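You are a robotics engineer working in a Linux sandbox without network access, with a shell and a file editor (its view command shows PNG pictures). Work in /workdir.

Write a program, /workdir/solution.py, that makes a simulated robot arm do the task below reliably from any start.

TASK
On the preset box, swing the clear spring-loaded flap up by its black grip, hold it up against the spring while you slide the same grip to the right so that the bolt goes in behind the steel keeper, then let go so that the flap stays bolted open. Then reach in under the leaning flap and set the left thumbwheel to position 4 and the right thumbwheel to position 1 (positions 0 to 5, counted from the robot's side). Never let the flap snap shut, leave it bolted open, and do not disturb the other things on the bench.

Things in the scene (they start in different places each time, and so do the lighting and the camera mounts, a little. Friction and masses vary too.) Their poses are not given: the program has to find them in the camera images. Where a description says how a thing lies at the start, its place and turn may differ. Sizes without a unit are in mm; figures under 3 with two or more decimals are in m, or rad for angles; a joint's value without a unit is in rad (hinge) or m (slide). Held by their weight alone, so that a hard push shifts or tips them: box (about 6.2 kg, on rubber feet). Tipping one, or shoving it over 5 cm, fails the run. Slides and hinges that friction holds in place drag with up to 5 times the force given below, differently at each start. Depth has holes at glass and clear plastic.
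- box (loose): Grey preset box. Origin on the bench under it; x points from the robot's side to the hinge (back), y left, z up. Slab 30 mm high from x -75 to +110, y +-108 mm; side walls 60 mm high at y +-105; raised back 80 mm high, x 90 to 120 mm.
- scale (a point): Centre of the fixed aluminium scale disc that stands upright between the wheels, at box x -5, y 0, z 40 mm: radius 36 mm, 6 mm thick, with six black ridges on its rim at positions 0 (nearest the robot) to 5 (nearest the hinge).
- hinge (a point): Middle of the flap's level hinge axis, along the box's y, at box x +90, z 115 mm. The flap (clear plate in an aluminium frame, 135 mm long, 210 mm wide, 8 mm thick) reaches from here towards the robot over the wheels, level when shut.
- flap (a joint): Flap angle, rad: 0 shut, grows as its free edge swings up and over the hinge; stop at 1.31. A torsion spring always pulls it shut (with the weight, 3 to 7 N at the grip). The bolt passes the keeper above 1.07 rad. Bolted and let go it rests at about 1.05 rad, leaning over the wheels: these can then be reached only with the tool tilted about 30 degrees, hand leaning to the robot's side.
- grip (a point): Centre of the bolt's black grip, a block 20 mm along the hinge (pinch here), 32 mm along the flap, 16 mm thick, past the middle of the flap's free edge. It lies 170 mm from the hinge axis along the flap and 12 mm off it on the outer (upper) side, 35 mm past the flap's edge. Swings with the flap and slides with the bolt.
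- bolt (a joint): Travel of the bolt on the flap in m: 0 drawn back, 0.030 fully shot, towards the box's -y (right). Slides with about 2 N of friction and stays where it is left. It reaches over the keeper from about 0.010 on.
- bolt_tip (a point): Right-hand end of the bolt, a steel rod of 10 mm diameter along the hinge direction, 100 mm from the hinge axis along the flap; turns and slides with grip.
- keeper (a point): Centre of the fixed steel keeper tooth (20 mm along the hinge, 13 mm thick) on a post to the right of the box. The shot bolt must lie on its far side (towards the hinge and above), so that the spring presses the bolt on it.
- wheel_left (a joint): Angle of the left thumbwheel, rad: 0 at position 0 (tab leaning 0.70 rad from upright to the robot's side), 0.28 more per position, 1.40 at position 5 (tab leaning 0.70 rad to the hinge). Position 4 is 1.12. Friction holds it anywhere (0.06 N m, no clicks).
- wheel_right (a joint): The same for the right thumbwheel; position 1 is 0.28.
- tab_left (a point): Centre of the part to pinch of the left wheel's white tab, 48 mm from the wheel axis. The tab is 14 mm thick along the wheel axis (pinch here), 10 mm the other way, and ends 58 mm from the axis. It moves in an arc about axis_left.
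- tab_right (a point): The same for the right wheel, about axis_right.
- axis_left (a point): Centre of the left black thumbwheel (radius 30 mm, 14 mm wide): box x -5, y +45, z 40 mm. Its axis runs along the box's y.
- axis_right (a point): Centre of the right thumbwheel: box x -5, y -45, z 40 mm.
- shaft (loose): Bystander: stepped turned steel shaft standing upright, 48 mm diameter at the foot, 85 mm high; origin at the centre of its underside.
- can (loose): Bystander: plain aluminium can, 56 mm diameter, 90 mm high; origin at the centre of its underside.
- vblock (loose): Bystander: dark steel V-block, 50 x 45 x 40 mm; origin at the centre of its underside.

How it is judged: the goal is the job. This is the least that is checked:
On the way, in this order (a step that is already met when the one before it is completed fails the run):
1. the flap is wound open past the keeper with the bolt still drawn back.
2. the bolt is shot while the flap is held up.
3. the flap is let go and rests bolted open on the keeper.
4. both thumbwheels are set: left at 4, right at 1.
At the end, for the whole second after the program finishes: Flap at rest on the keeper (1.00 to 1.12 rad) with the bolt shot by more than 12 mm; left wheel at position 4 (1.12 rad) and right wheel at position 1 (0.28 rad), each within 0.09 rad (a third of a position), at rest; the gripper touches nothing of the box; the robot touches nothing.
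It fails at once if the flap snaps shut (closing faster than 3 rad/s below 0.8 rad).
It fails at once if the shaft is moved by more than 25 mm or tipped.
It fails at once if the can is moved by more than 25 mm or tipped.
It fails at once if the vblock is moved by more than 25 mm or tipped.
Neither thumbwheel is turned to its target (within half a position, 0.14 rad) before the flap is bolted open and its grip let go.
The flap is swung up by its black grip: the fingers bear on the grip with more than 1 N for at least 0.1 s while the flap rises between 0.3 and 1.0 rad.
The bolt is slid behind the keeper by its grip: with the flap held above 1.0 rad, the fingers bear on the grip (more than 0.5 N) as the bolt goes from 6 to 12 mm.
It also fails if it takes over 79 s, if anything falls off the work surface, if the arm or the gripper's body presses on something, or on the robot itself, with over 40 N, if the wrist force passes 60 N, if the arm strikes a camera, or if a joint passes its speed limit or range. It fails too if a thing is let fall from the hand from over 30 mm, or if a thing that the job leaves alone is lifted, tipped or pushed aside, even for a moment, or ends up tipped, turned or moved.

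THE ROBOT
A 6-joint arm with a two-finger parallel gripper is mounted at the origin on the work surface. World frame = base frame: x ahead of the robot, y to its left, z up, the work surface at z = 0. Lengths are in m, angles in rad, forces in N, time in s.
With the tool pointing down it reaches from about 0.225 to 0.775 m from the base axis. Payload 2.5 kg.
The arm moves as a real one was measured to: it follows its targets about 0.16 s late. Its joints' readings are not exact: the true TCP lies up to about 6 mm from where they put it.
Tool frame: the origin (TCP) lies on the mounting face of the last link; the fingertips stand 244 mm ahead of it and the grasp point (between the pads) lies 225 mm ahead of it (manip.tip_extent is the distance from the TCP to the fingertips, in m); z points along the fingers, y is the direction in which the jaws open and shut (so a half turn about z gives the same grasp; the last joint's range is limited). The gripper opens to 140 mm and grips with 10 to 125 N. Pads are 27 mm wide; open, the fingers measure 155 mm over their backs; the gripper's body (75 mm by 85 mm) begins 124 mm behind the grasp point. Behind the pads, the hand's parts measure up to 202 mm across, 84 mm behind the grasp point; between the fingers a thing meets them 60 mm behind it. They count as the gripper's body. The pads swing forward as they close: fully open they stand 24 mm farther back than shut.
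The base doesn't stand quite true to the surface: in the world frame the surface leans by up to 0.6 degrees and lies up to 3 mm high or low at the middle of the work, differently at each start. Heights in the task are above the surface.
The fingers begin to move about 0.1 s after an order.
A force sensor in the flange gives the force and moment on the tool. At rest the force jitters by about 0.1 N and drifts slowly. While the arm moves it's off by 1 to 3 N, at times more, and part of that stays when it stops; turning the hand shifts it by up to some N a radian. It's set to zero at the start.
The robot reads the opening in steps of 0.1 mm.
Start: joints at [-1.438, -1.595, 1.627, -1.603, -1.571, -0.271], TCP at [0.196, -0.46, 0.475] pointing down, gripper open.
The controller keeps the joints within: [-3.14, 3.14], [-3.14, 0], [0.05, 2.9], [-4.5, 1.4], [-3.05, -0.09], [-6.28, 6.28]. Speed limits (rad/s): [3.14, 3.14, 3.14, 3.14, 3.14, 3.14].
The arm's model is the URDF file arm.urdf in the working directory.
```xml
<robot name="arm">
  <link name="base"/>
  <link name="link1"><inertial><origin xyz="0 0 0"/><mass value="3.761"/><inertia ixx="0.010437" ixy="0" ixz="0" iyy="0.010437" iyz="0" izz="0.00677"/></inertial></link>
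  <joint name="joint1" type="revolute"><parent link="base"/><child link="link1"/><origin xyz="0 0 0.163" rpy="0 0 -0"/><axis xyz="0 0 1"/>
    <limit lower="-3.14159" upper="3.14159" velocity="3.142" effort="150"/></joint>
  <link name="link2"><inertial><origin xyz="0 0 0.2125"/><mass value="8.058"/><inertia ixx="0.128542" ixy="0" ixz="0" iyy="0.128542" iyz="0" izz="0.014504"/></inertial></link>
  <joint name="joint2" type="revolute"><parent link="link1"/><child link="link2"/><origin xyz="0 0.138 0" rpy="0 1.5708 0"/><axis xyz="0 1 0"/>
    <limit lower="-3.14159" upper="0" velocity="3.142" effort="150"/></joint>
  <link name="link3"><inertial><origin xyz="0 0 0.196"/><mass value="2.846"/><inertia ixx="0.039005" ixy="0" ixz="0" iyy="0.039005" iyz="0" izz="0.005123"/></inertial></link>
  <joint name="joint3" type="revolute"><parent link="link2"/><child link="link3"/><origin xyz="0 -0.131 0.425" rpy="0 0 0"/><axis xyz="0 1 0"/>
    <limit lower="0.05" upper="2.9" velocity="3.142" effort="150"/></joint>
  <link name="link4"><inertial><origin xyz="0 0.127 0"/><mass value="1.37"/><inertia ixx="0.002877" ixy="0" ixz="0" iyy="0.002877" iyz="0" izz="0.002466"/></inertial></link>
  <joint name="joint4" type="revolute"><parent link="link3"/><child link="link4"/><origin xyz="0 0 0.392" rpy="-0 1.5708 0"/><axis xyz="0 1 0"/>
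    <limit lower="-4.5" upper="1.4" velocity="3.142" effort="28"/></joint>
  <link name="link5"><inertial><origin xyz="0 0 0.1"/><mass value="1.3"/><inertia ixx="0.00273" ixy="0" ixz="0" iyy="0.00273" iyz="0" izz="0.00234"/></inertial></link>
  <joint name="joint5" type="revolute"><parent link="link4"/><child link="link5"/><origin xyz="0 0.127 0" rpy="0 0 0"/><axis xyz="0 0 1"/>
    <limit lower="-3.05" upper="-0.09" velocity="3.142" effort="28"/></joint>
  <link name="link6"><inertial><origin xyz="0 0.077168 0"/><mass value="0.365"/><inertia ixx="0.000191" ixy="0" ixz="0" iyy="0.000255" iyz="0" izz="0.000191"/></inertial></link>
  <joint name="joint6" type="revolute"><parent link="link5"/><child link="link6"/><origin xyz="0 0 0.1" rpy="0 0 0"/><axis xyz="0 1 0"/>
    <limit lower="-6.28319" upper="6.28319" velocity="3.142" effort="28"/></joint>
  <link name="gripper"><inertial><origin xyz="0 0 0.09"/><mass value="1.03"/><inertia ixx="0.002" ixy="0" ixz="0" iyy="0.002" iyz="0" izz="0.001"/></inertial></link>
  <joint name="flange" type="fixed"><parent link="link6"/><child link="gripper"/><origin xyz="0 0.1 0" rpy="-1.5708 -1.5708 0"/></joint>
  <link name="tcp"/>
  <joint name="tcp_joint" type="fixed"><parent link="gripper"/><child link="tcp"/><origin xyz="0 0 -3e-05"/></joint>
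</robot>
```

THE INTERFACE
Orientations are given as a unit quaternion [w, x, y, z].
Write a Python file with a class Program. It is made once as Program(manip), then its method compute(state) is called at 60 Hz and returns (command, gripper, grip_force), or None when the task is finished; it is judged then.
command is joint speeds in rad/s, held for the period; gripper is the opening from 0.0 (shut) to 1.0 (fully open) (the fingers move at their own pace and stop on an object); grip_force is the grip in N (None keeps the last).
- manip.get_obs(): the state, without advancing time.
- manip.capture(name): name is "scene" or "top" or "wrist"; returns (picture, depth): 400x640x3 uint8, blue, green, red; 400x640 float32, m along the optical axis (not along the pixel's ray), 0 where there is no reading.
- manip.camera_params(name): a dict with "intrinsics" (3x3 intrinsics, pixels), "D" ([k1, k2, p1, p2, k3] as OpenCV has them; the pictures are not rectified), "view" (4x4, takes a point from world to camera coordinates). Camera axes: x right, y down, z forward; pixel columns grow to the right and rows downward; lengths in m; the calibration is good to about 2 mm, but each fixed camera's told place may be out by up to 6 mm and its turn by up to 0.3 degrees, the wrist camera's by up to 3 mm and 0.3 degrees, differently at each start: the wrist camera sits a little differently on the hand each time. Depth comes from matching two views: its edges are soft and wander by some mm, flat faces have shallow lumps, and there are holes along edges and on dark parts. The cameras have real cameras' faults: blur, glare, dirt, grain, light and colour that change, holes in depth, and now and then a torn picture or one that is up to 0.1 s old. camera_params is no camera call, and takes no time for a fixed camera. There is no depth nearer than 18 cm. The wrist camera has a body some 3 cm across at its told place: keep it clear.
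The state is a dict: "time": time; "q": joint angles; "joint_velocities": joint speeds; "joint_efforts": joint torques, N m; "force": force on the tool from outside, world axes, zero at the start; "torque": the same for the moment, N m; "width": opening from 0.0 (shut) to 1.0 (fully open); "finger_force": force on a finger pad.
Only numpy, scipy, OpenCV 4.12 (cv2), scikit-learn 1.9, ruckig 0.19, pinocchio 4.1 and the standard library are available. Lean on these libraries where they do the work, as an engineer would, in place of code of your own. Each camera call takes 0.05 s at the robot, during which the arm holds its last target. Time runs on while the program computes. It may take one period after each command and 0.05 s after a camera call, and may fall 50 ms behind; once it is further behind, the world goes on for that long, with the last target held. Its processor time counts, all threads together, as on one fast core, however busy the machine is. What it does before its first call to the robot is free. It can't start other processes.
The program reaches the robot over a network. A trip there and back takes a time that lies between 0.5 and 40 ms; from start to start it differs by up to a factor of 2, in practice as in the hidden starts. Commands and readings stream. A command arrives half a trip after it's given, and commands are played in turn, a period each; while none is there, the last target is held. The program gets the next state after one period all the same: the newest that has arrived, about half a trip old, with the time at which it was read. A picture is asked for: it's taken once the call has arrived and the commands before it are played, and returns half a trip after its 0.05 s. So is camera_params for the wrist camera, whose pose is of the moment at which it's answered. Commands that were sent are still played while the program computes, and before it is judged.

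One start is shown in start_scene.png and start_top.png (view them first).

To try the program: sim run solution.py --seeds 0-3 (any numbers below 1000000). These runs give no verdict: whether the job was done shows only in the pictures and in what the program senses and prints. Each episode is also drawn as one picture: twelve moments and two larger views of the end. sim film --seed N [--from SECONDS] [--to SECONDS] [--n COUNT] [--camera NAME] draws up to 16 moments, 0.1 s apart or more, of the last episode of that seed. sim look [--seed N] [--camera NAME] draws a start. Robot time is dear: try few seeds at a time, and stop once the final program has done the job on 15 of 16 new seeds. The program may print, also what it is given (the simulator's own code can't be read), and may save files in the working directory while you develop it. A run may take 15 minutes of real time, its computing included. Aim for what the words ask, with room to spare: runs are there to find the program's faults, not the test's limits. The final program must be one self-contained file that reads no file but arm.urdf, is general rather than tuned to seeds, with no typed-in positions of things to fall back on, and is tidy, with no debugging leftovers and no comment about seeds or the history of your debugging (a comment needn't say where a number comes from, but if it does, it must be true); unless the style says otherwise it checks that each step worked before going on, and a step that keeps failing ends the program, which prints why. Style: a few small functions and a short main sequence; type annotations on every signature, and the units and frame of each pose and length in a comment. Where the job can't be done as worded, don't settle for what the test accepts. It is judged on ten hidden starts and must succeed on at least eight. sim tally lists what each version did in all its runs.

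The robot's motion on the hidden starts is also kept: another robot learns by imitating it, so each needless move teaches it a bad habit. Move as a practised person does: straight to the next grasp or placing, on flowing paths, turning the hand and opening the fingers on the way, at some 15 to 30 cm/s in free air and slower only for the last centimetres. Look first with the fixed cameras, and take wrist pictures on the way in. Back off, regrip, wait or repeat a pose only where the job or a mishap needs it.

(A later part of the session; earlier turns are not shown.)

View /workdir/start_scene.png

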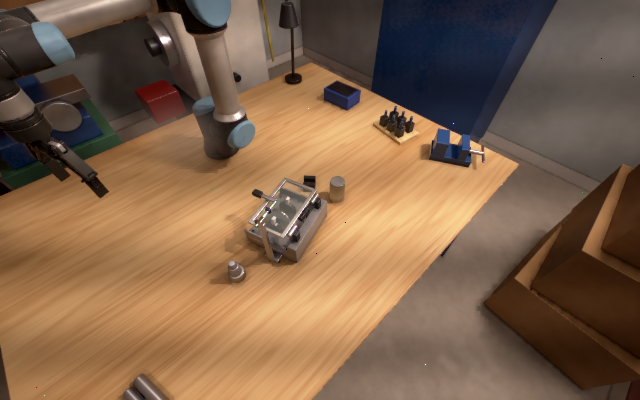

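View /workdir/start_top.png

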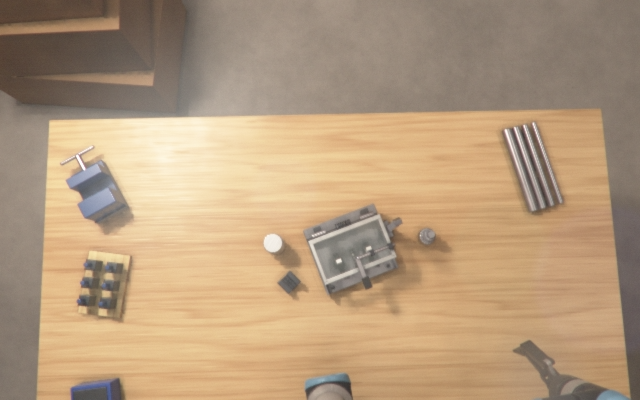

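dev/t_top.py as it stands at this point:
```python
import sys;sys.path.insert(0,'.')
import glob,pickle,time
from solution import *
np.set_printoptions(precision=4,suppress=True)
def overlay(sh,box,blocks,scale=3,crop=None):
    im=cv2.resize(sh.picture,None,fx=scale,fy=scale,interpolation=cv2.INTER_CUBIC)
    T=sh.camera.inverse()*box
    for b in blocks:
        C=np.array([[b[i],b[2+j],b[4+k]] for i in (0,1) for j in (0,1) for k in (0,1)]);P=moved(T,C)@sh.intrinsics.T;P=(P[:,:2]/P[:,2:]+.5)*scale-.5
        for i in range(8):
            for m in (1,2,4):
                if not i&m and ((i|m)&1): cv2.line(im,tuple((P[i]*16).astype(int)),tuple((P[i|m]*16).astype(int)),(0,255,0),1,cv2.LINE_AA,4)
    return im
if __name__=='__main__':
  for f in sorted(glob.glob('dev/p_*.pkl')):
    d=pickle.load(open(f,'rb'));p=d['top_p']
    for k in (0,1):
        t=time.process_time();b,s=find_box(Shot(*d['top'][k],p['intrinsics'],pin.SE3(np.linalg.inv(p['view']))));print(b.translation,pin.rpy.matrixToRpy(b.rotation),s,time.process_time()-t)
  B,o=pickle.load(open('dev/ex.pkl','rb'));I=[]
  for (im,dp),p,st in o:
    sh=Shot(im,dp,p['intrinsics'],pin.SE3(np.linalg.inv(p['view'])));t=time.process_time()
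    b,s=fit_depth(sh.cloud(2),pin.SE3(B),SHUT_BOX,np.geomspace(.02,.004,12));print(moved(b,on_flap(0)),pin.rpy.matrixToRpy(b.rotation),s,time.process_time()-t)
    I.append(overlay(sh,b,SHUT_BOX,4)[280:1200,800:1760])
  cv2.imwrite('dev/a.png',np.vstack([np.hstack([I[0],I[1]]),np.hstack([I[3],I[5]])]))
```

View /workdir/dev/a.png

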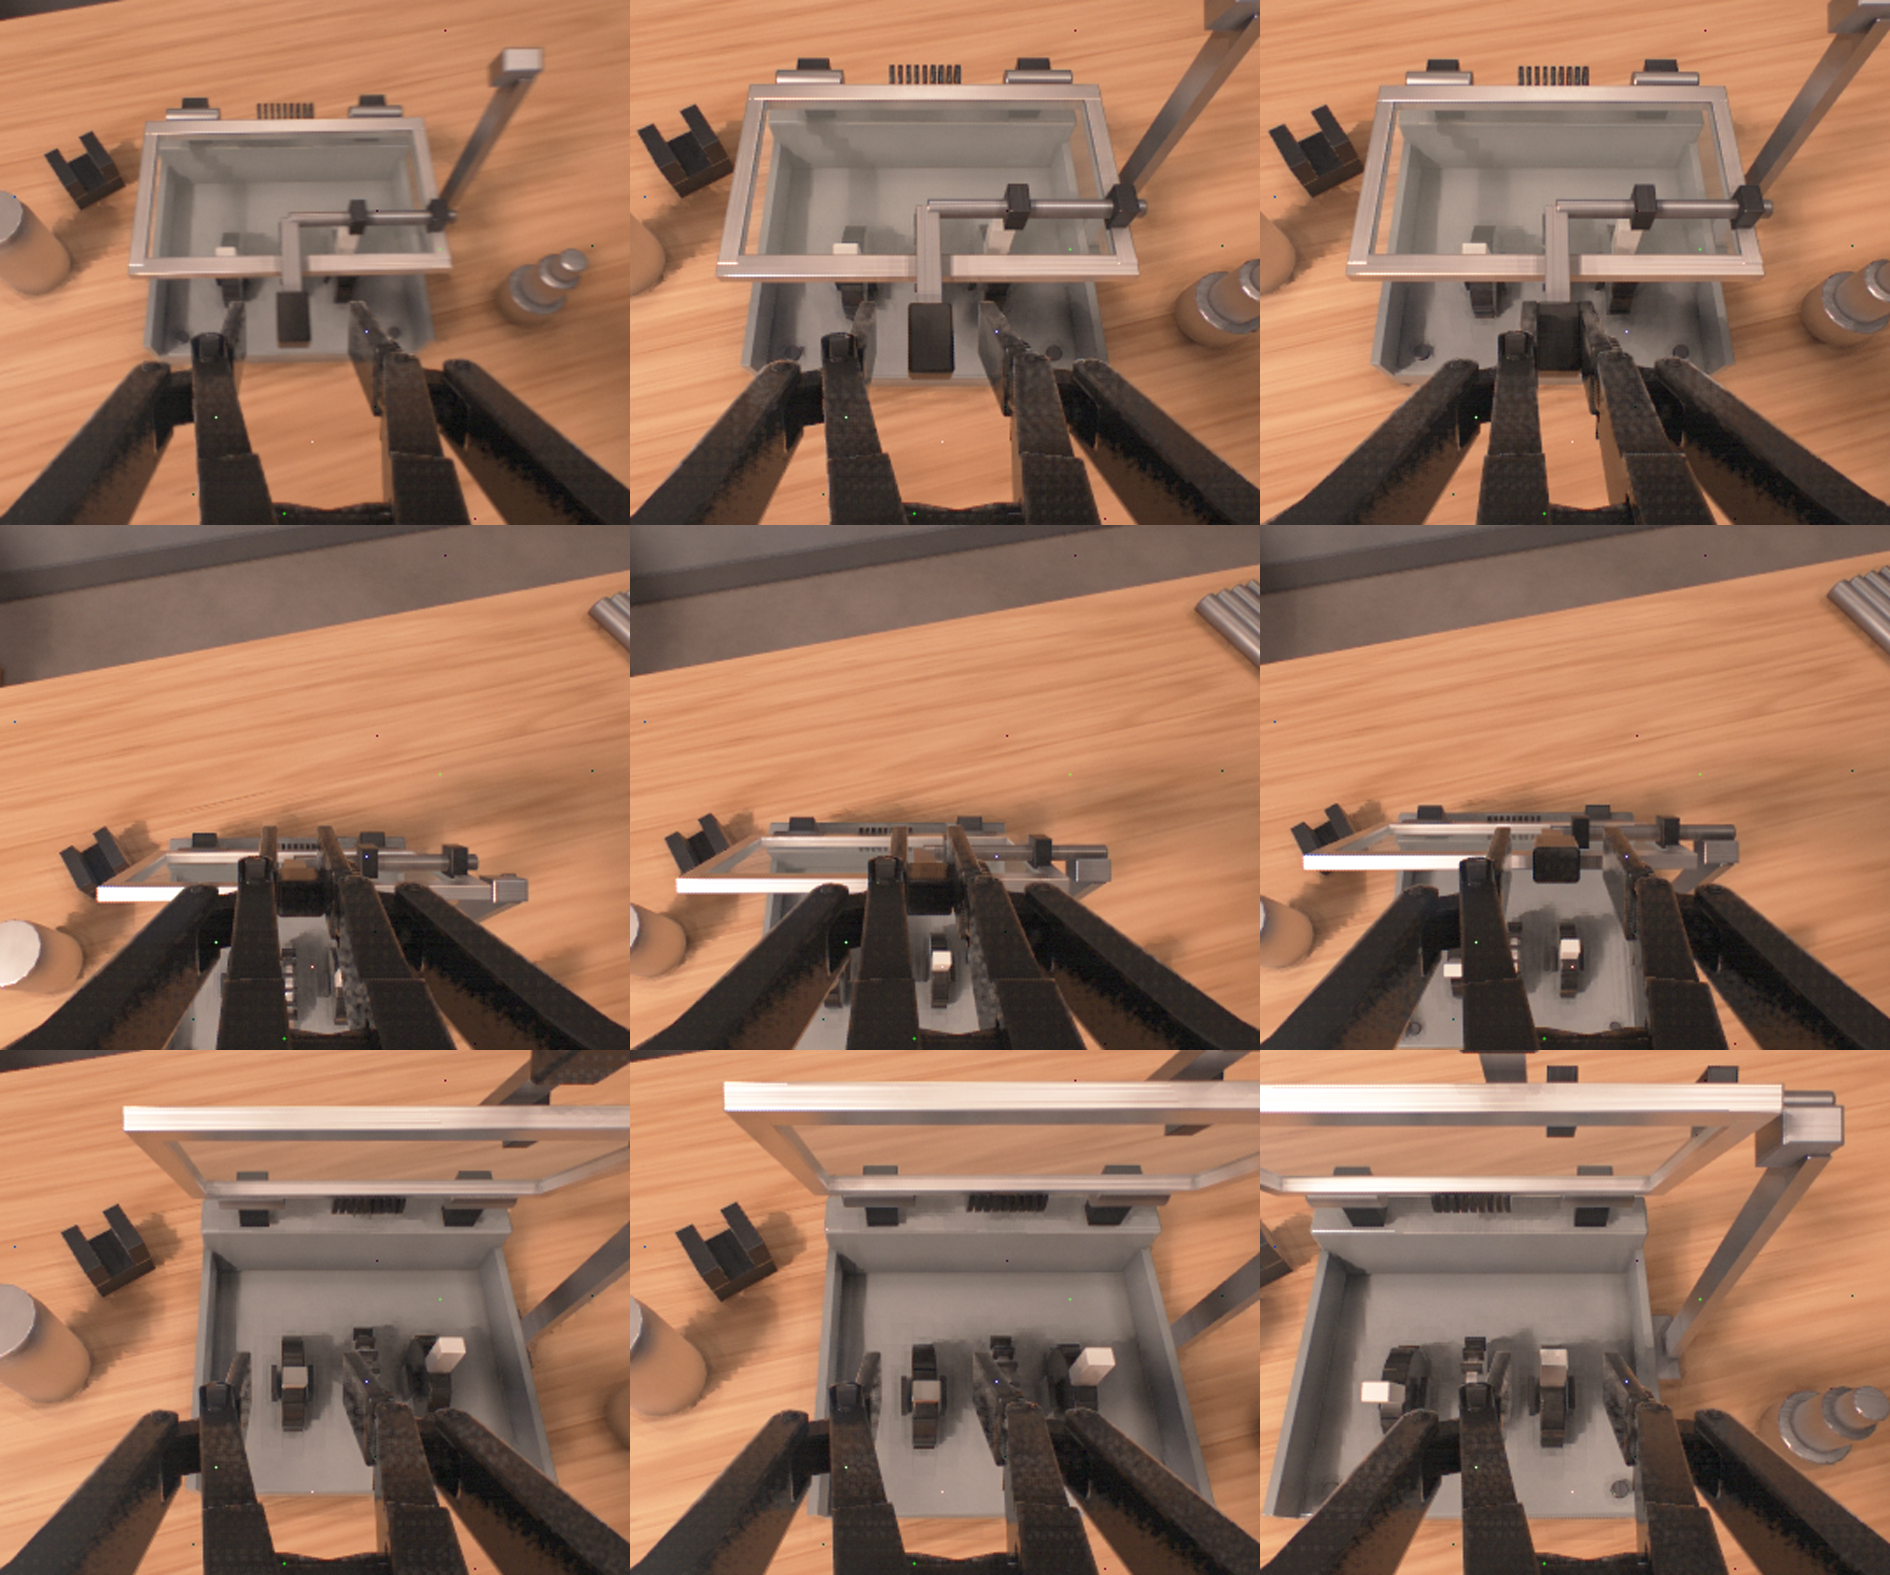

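```bash
cd /workdir; cat > dev/t2.py <<'E'
import sys;sys.path.insert(0,'dev')
from t_top import *
L,S=pickle.load(open(sorted(glob.glob('dev/logs/*'))[0],'rb'))
def mk(d): return Shot(d['picture'],d['depth'],d['intrinsics'],pin.SE3(d['camera']))
B=pin.SE3(S[-1][2]);I=[];J=[]
for s in [S[2],S[7],S[9]]:
    sh=mk(s[0]);P=moved(B.inverse(),sh.cloud(1))*1000
    im=np.full((600,1900,3),255,np.uint8)
    for x in range(-100,141,10): cv2.line(im,((x+100)*4,0),((x+100)*4,600),(200,200,200) if x%50 else (100,100,100))
    for y in range(-120,121,10): cv2.line(im,(1440-int(y*3.6),0),(1440-int(y*3.6),600),(200,200,200) if y%50 else (100,100,100))
    for z in range(0,141,10): cv2.line(im,(0,570-z*4),(1900,570-z*4),(200,200,200) if z%50 else (100,100,100))
    for sel,c in [((abs(P[:,1])<95),(0,0,0)),(abs(P[:,1]-45)<6,(0,0,255)),(abs(P[:,1]+45)<6,(255,0,0)),(abs(P[:,1])<3,(0,160,0))]:
        for p in P[sel]:
            u,v=int((p[0]+100)*4),int(570-p[2]*4)
            if 0<=u<980 and 0<=v<600: im[v,u]=c
    for p in P[(P[:,0]>-60)&(P[:,0]<60)]:
        u,v=int(1440-p[1]*3.6),int(570-p[2]*4)
        if 980<=u<1900 and 0<=v<600: im[v,u]=0
    I.append(im)
cv2.imwrite('dev/a.png',np.vstack(I))
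for s in [S[7],S[9]]:
    sh=mk(s[0]);o=overlay(sh,B,BODY,5)[550:1600,950:2500]
    d=cv2.applyColorMap(np.clip((sh.depth-.22)/.14*255,0,255).astype('u1'),cv2.COLORMAP_TURBO);d[sh.depth==0]=0
    J.append(np.hstack([o,cv2.resize(d,None,fx=5,fy=5,interpolation=0)[550:1600,1200:2200]]))
cv2.imwrite('dev/b.png',np.vstack(J))
E
python dev/t2.py
```

View /workdir/dev/a.png

View /workdir/dev/b.png

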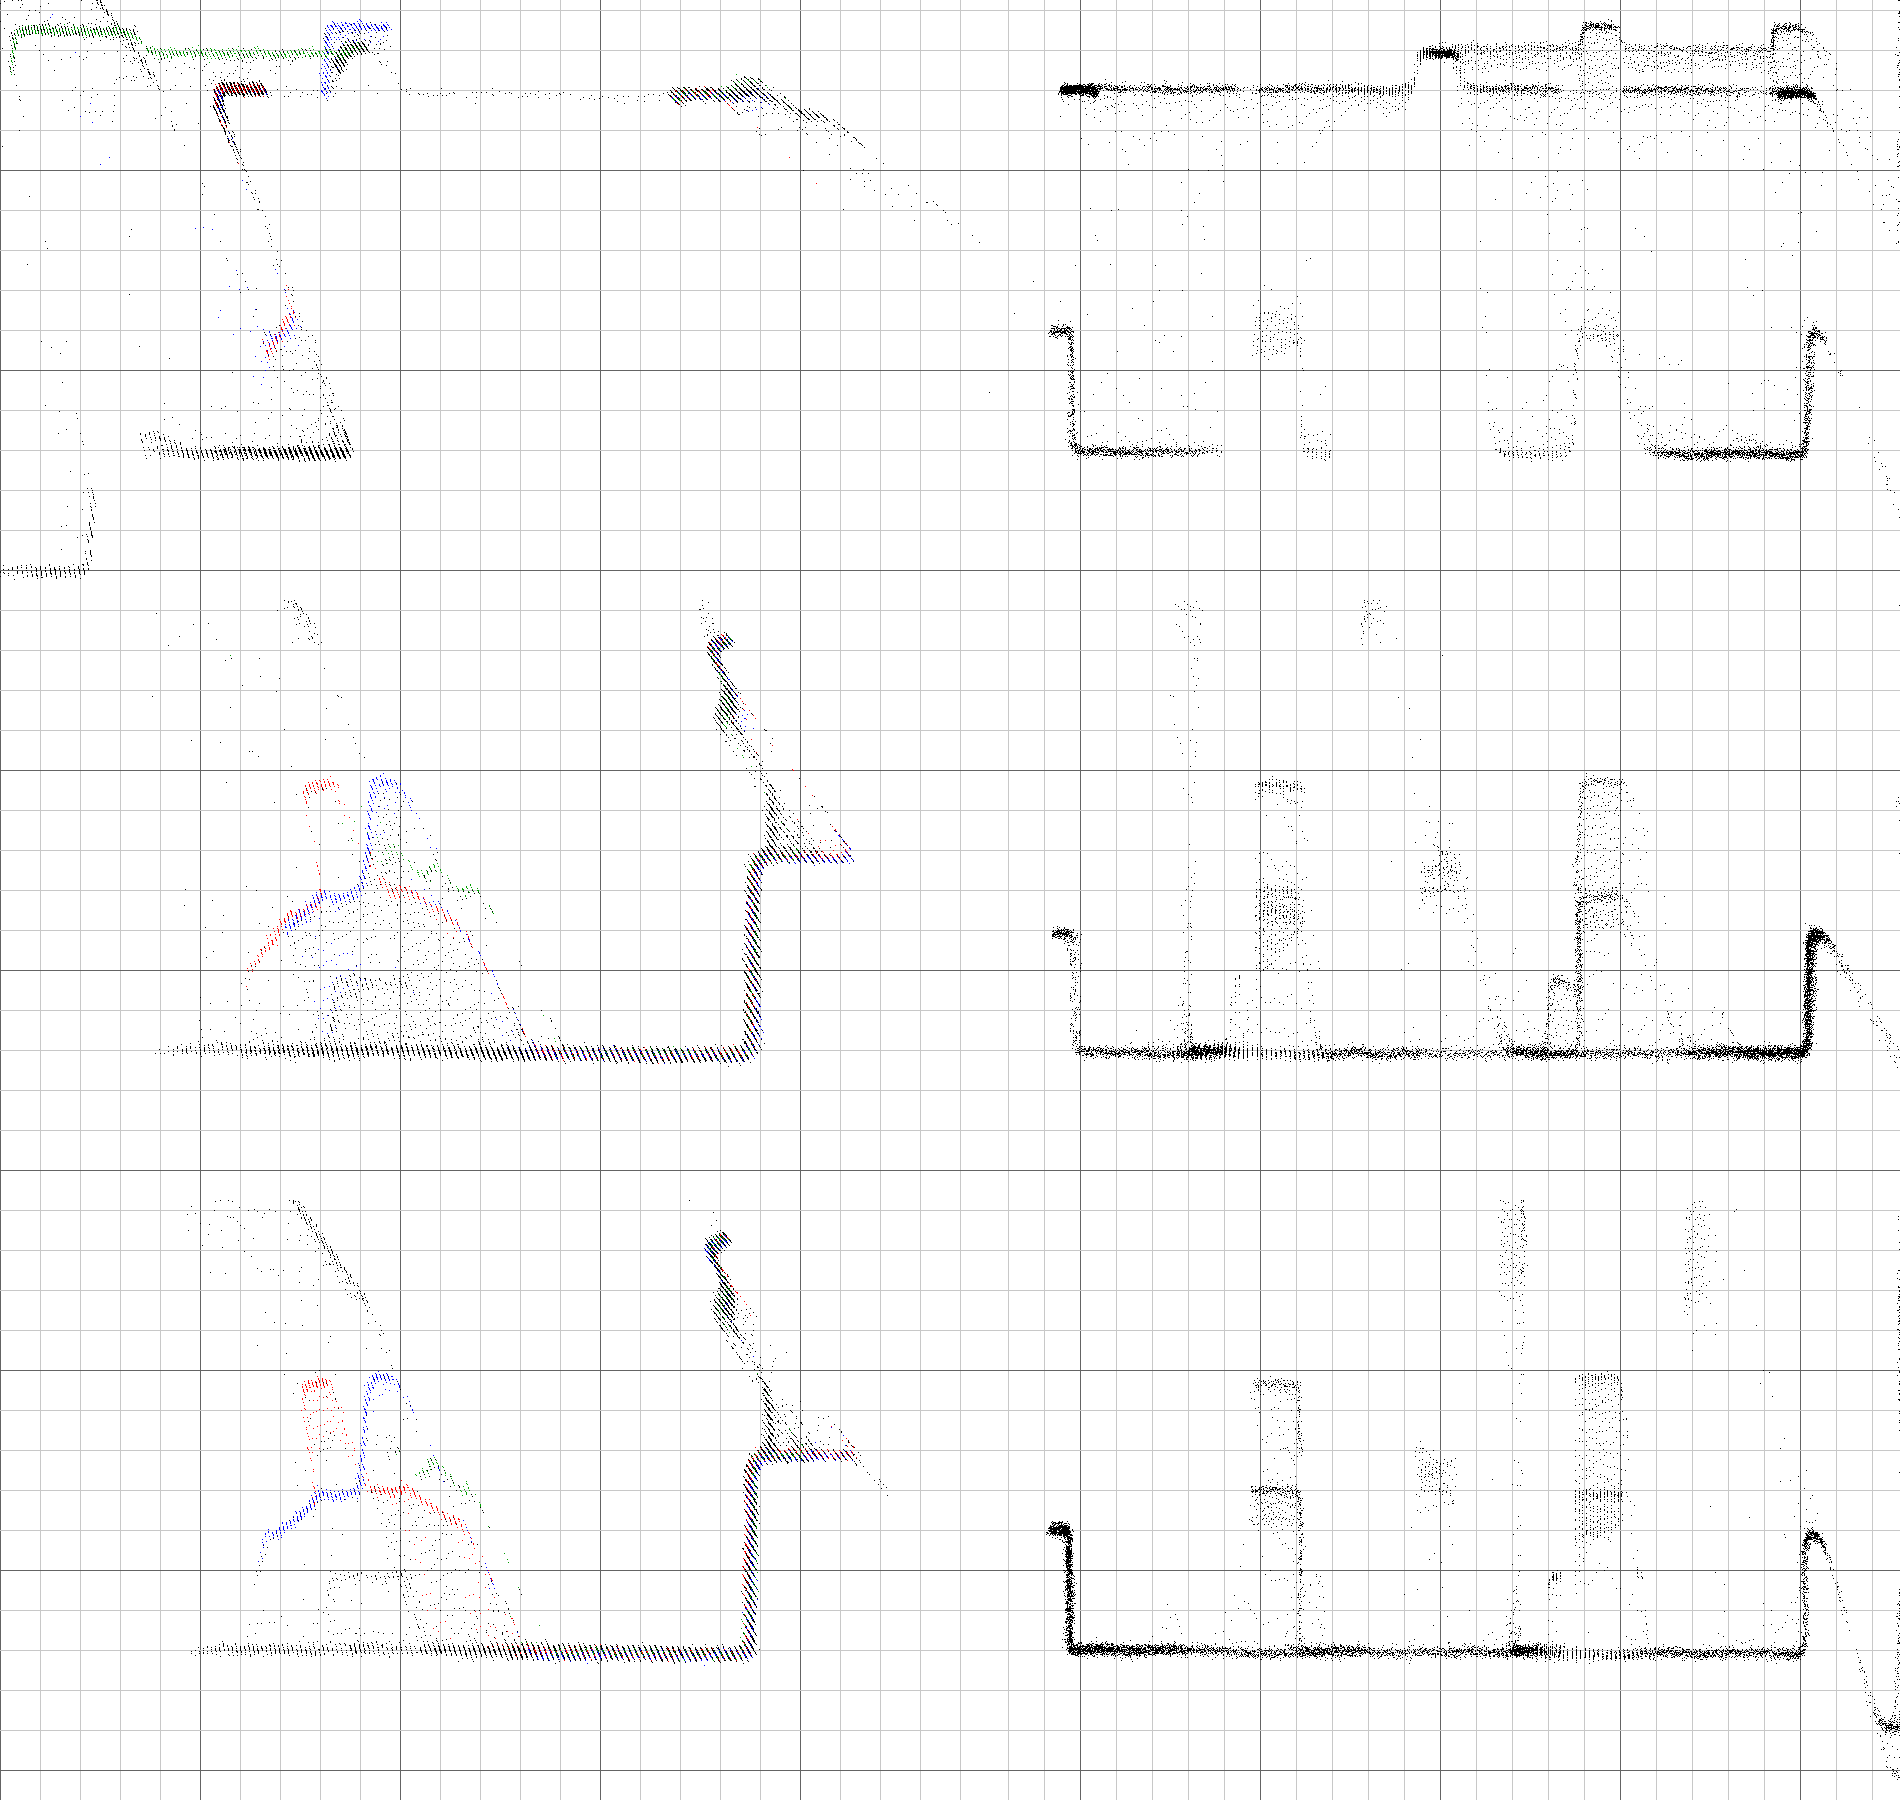

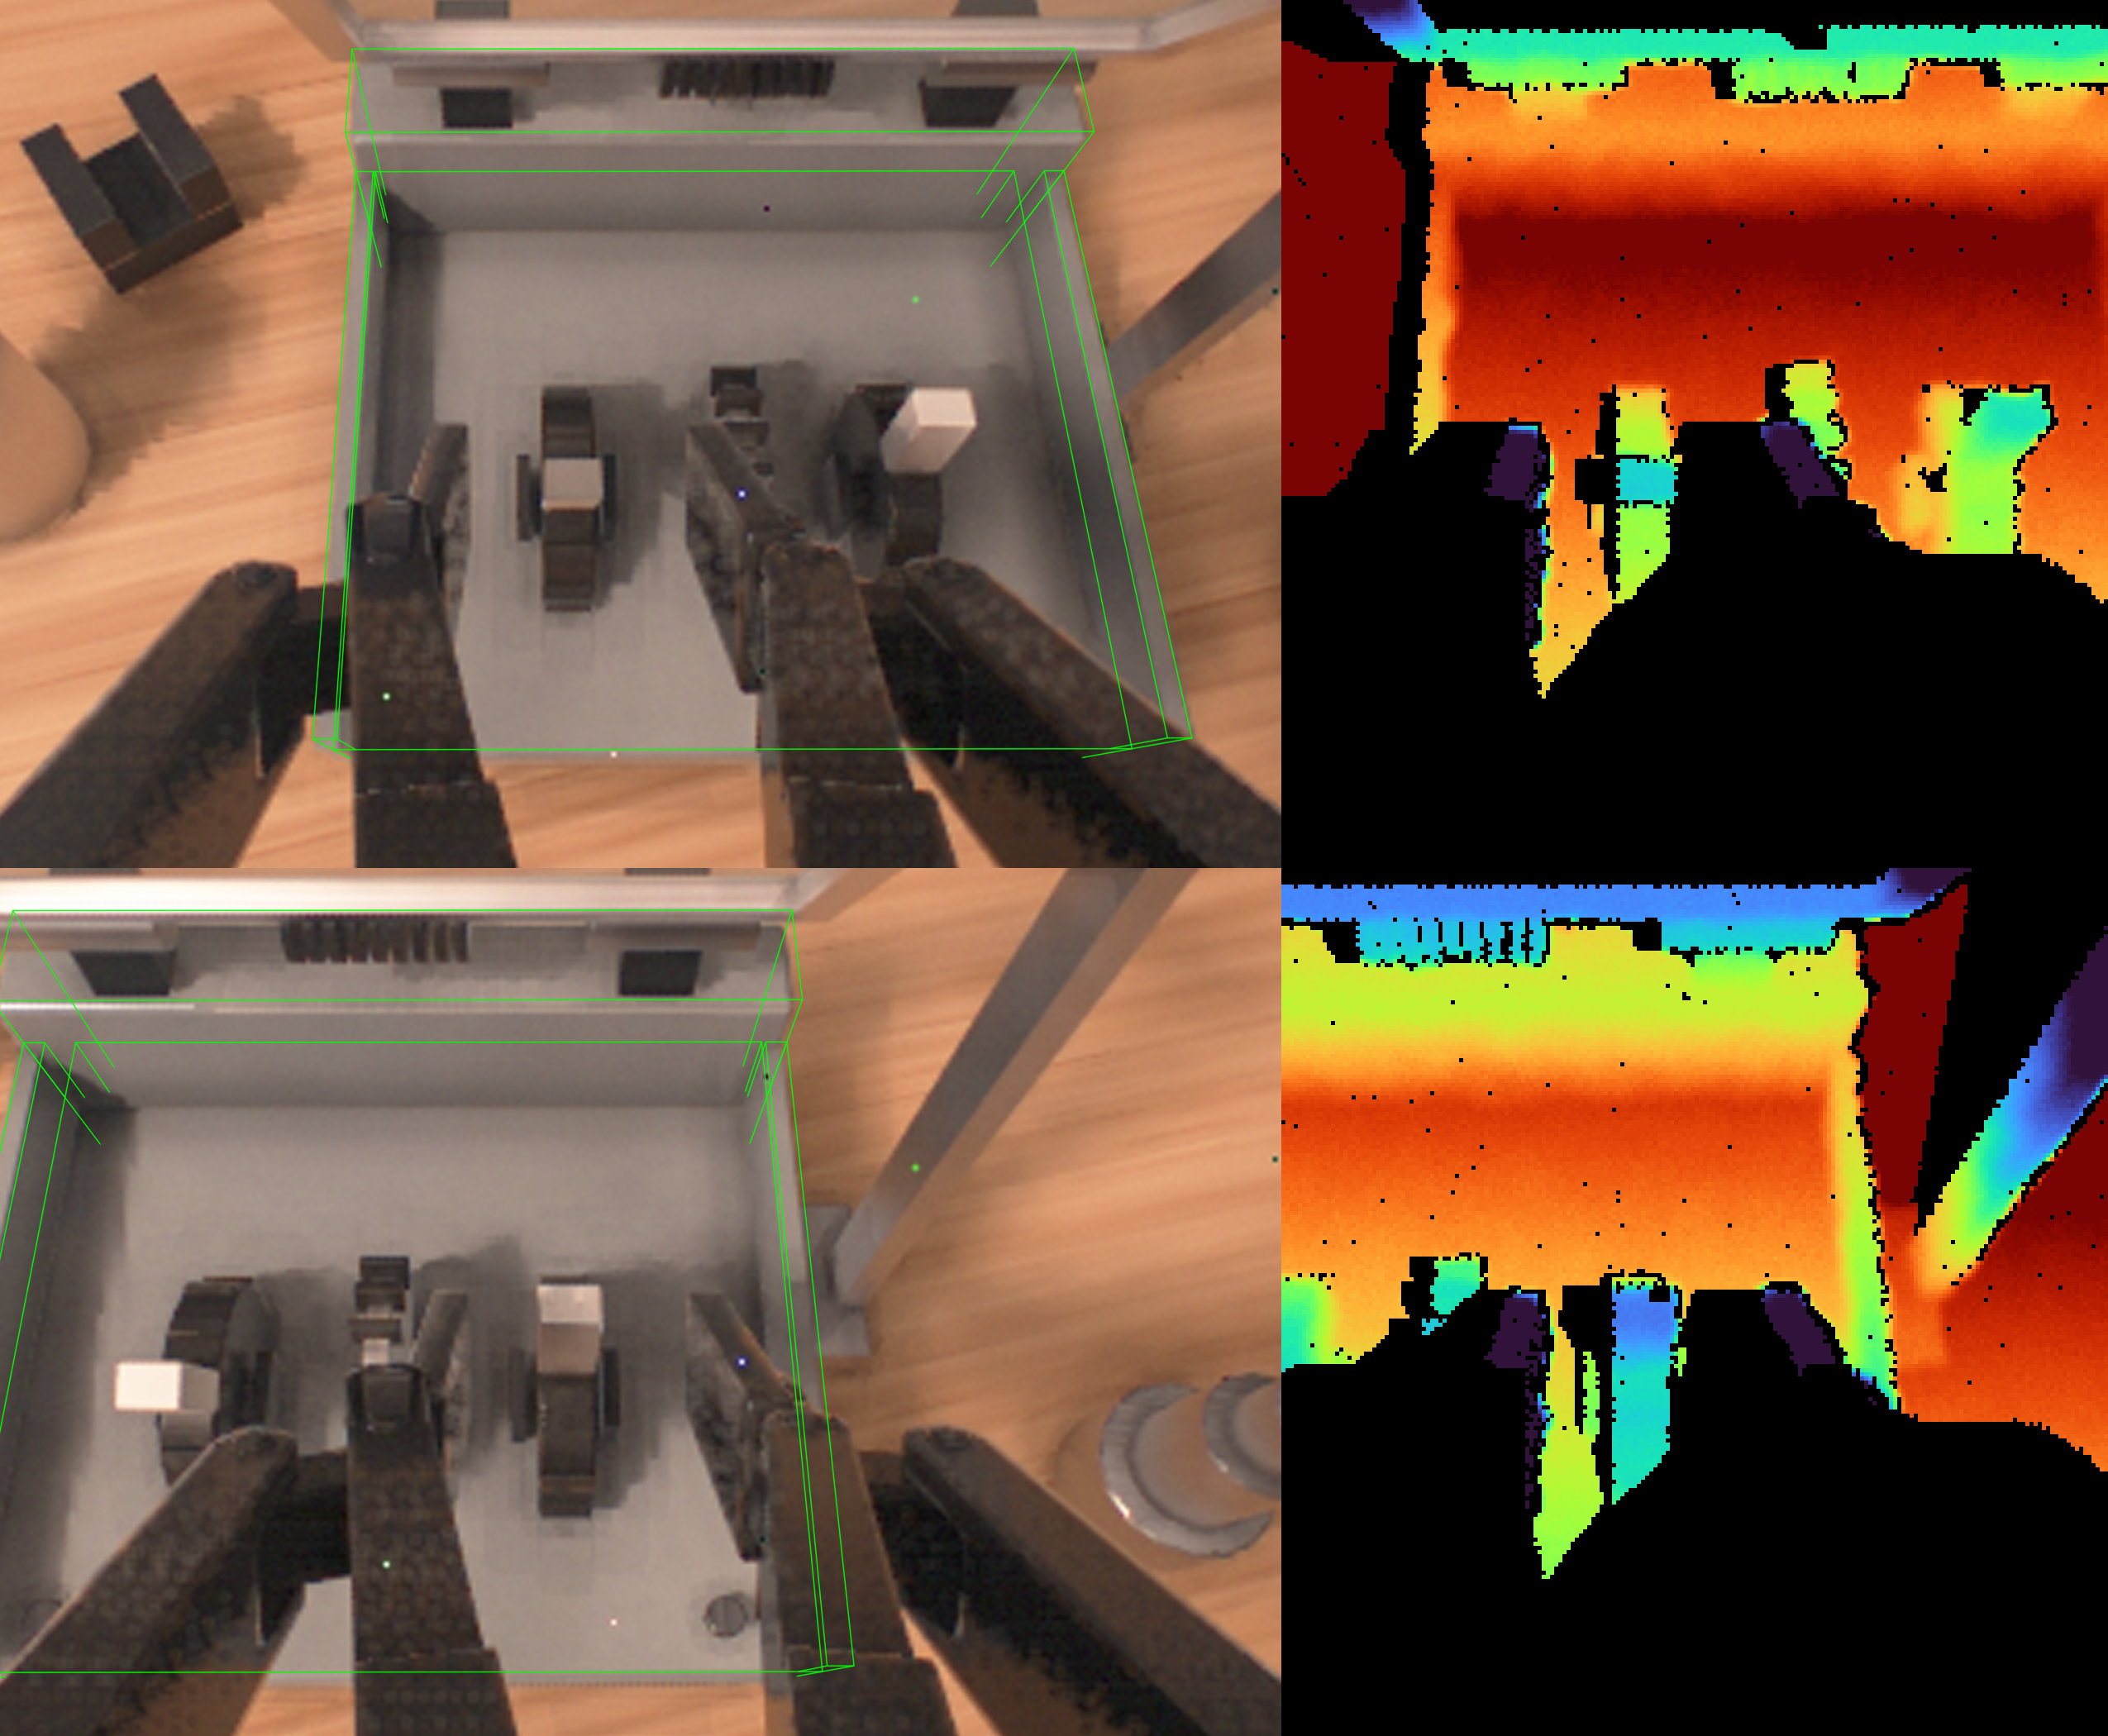

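```bash
cd /workdir; cat > dev/t3.py <<'E'
import sys;sys.path.insert(0,'dev')
from t_top import *
L,S=pickle.load(open(sorted(glob.glob('dev/logs/*'))[0],'rb'))
def mk(d): return Shot(d['picture'],d['depth'],d['intrinsics'],pin.SE3(d['camera']))
B0=pin.SE3(S[-1][2])
for s in S[7:]:
    sh=mk(s[0]);B,sc=fit_depth(sh.cloud(2),B0,BODY,np.geomspace(.02,.003,12));print((B0.inverse()*B).translation*1e3,pin.rpy.matrixToRpy(B.rotation),sc)
    P=moved(B.inverse(),sh.cloud(1))*1000
    for yw in (45,-45):
        Q=P[abs(P[:,1]-yw)<5];r=np.hypot(Q[:,0]+5,Q[:,2]-40);a=np.arctan2(Q[:,0]+5,Q[:,2]-40)
        k=(r>55)&(r<61)&(abs(a)<.9);print('  ',k.sum(),np.median(r[k]),np.median(a[k])+.7,np.percentile(a[k],[5,95])+.7)
        k=(r>26)&(r<34)&(abs(a)<1.3);print('   wheel',np.linalg.lstsq(np.c_[np.sin(a[k]),np.cos(a[k]),np.ones(k.sum())],r[k],rcond=None)[0])
s=S[2];sh=mk(s[0]);I=[]
def rect(z):
    X,Y=np.meshgrid(.125-np.arange(920)*.00025,.125-np.arange(1000)*.00025,indexing='ij')
    Q=moved(sh.camera.inverse()*B,np.stack([X,Y,0*X+z],-1))@sh.intrinsics.T
    w=cv2.remap(sh.picture,(Q[...,0]/Q[...,2]).astype('f'),(Q[...,1]/Q[...,2]).astype('f'),cv2.INTER_CUBIC)
    for i in range(20,1000,40): w[i:i+1:,::6]=(0,255,0);w[::6,i]=(0,255,0)
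    return w
cv2.imwrite('dev/a.png',np.hstack([rect(.119),rect(.135)]))
P=moved(B.inverse(),sh.cloud(1))*1000
for nm,b in dict(front=(-43,-35,15,90),back=(70,78,15,45),left=(-20,60,97,103),right=(10,60,-103,-97),shank=(-58,-20,-3,3),grip=(-90,-70,-6,6),rod=(-12,-8,-90,-55)).items():
    k=(P[:,0]>b[0])&(P[:,0]<b[1])&(P[:,1]>b[2])&(P[:,1]<b[3])&(P[:,2]>110);print(nm,np.median(P[k,2]))
E
python dev/t3.py
```

View /workdir/dev/a.png

```text
[-1.8737 -0.7112 -0.9214] [ 0.0009  0.001  -0.2339] 0.7026279391424619
   98 58.49713753759083 0.4636800215182326 [0.3977 0.5318]
   wheel [-0.5128  0.9513 30.4322]
   77 57.868751813711434 0.7422790000834021 [0.6917 0.8202]
   wheel [ 0.4032  1.3119 29.8769]
[-1.708  -1.0281 -0.6098] [ 0.0006  0.0009 -0.234 ] 0.703125
   105 58.370339602027485 0.4687313612483235 [0.3971 0.5326]
   wheel [-0.895  -0.3497 31.1841]
   93 58.298144600435755 0.7634849639823135 [0.6974 0.8383]
   wheel [-0.3759 -1.3542 32.006 ]
[-2.2749  0.8098 -0.6491] [ 0.0015  0.0009 -0.2333] 0.721297836938436
   98 58.68439705868613 0.46623549671320574 [0.4065 0.5182]
   wheel [-0.5745 -0.8015 32.1102]
   94 58.4323747979347 0.7273227498877991 [0.6833 0.8158]
   wheel [ 0.2823 -0.1849 31.1681]
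front 120.7628105308838
back 119.49417008667457
left 120.78282647297362
right 119.67058924325656
shank 129.73885447081486
grip 135.33321017405768
rod 130.39135684080713
```

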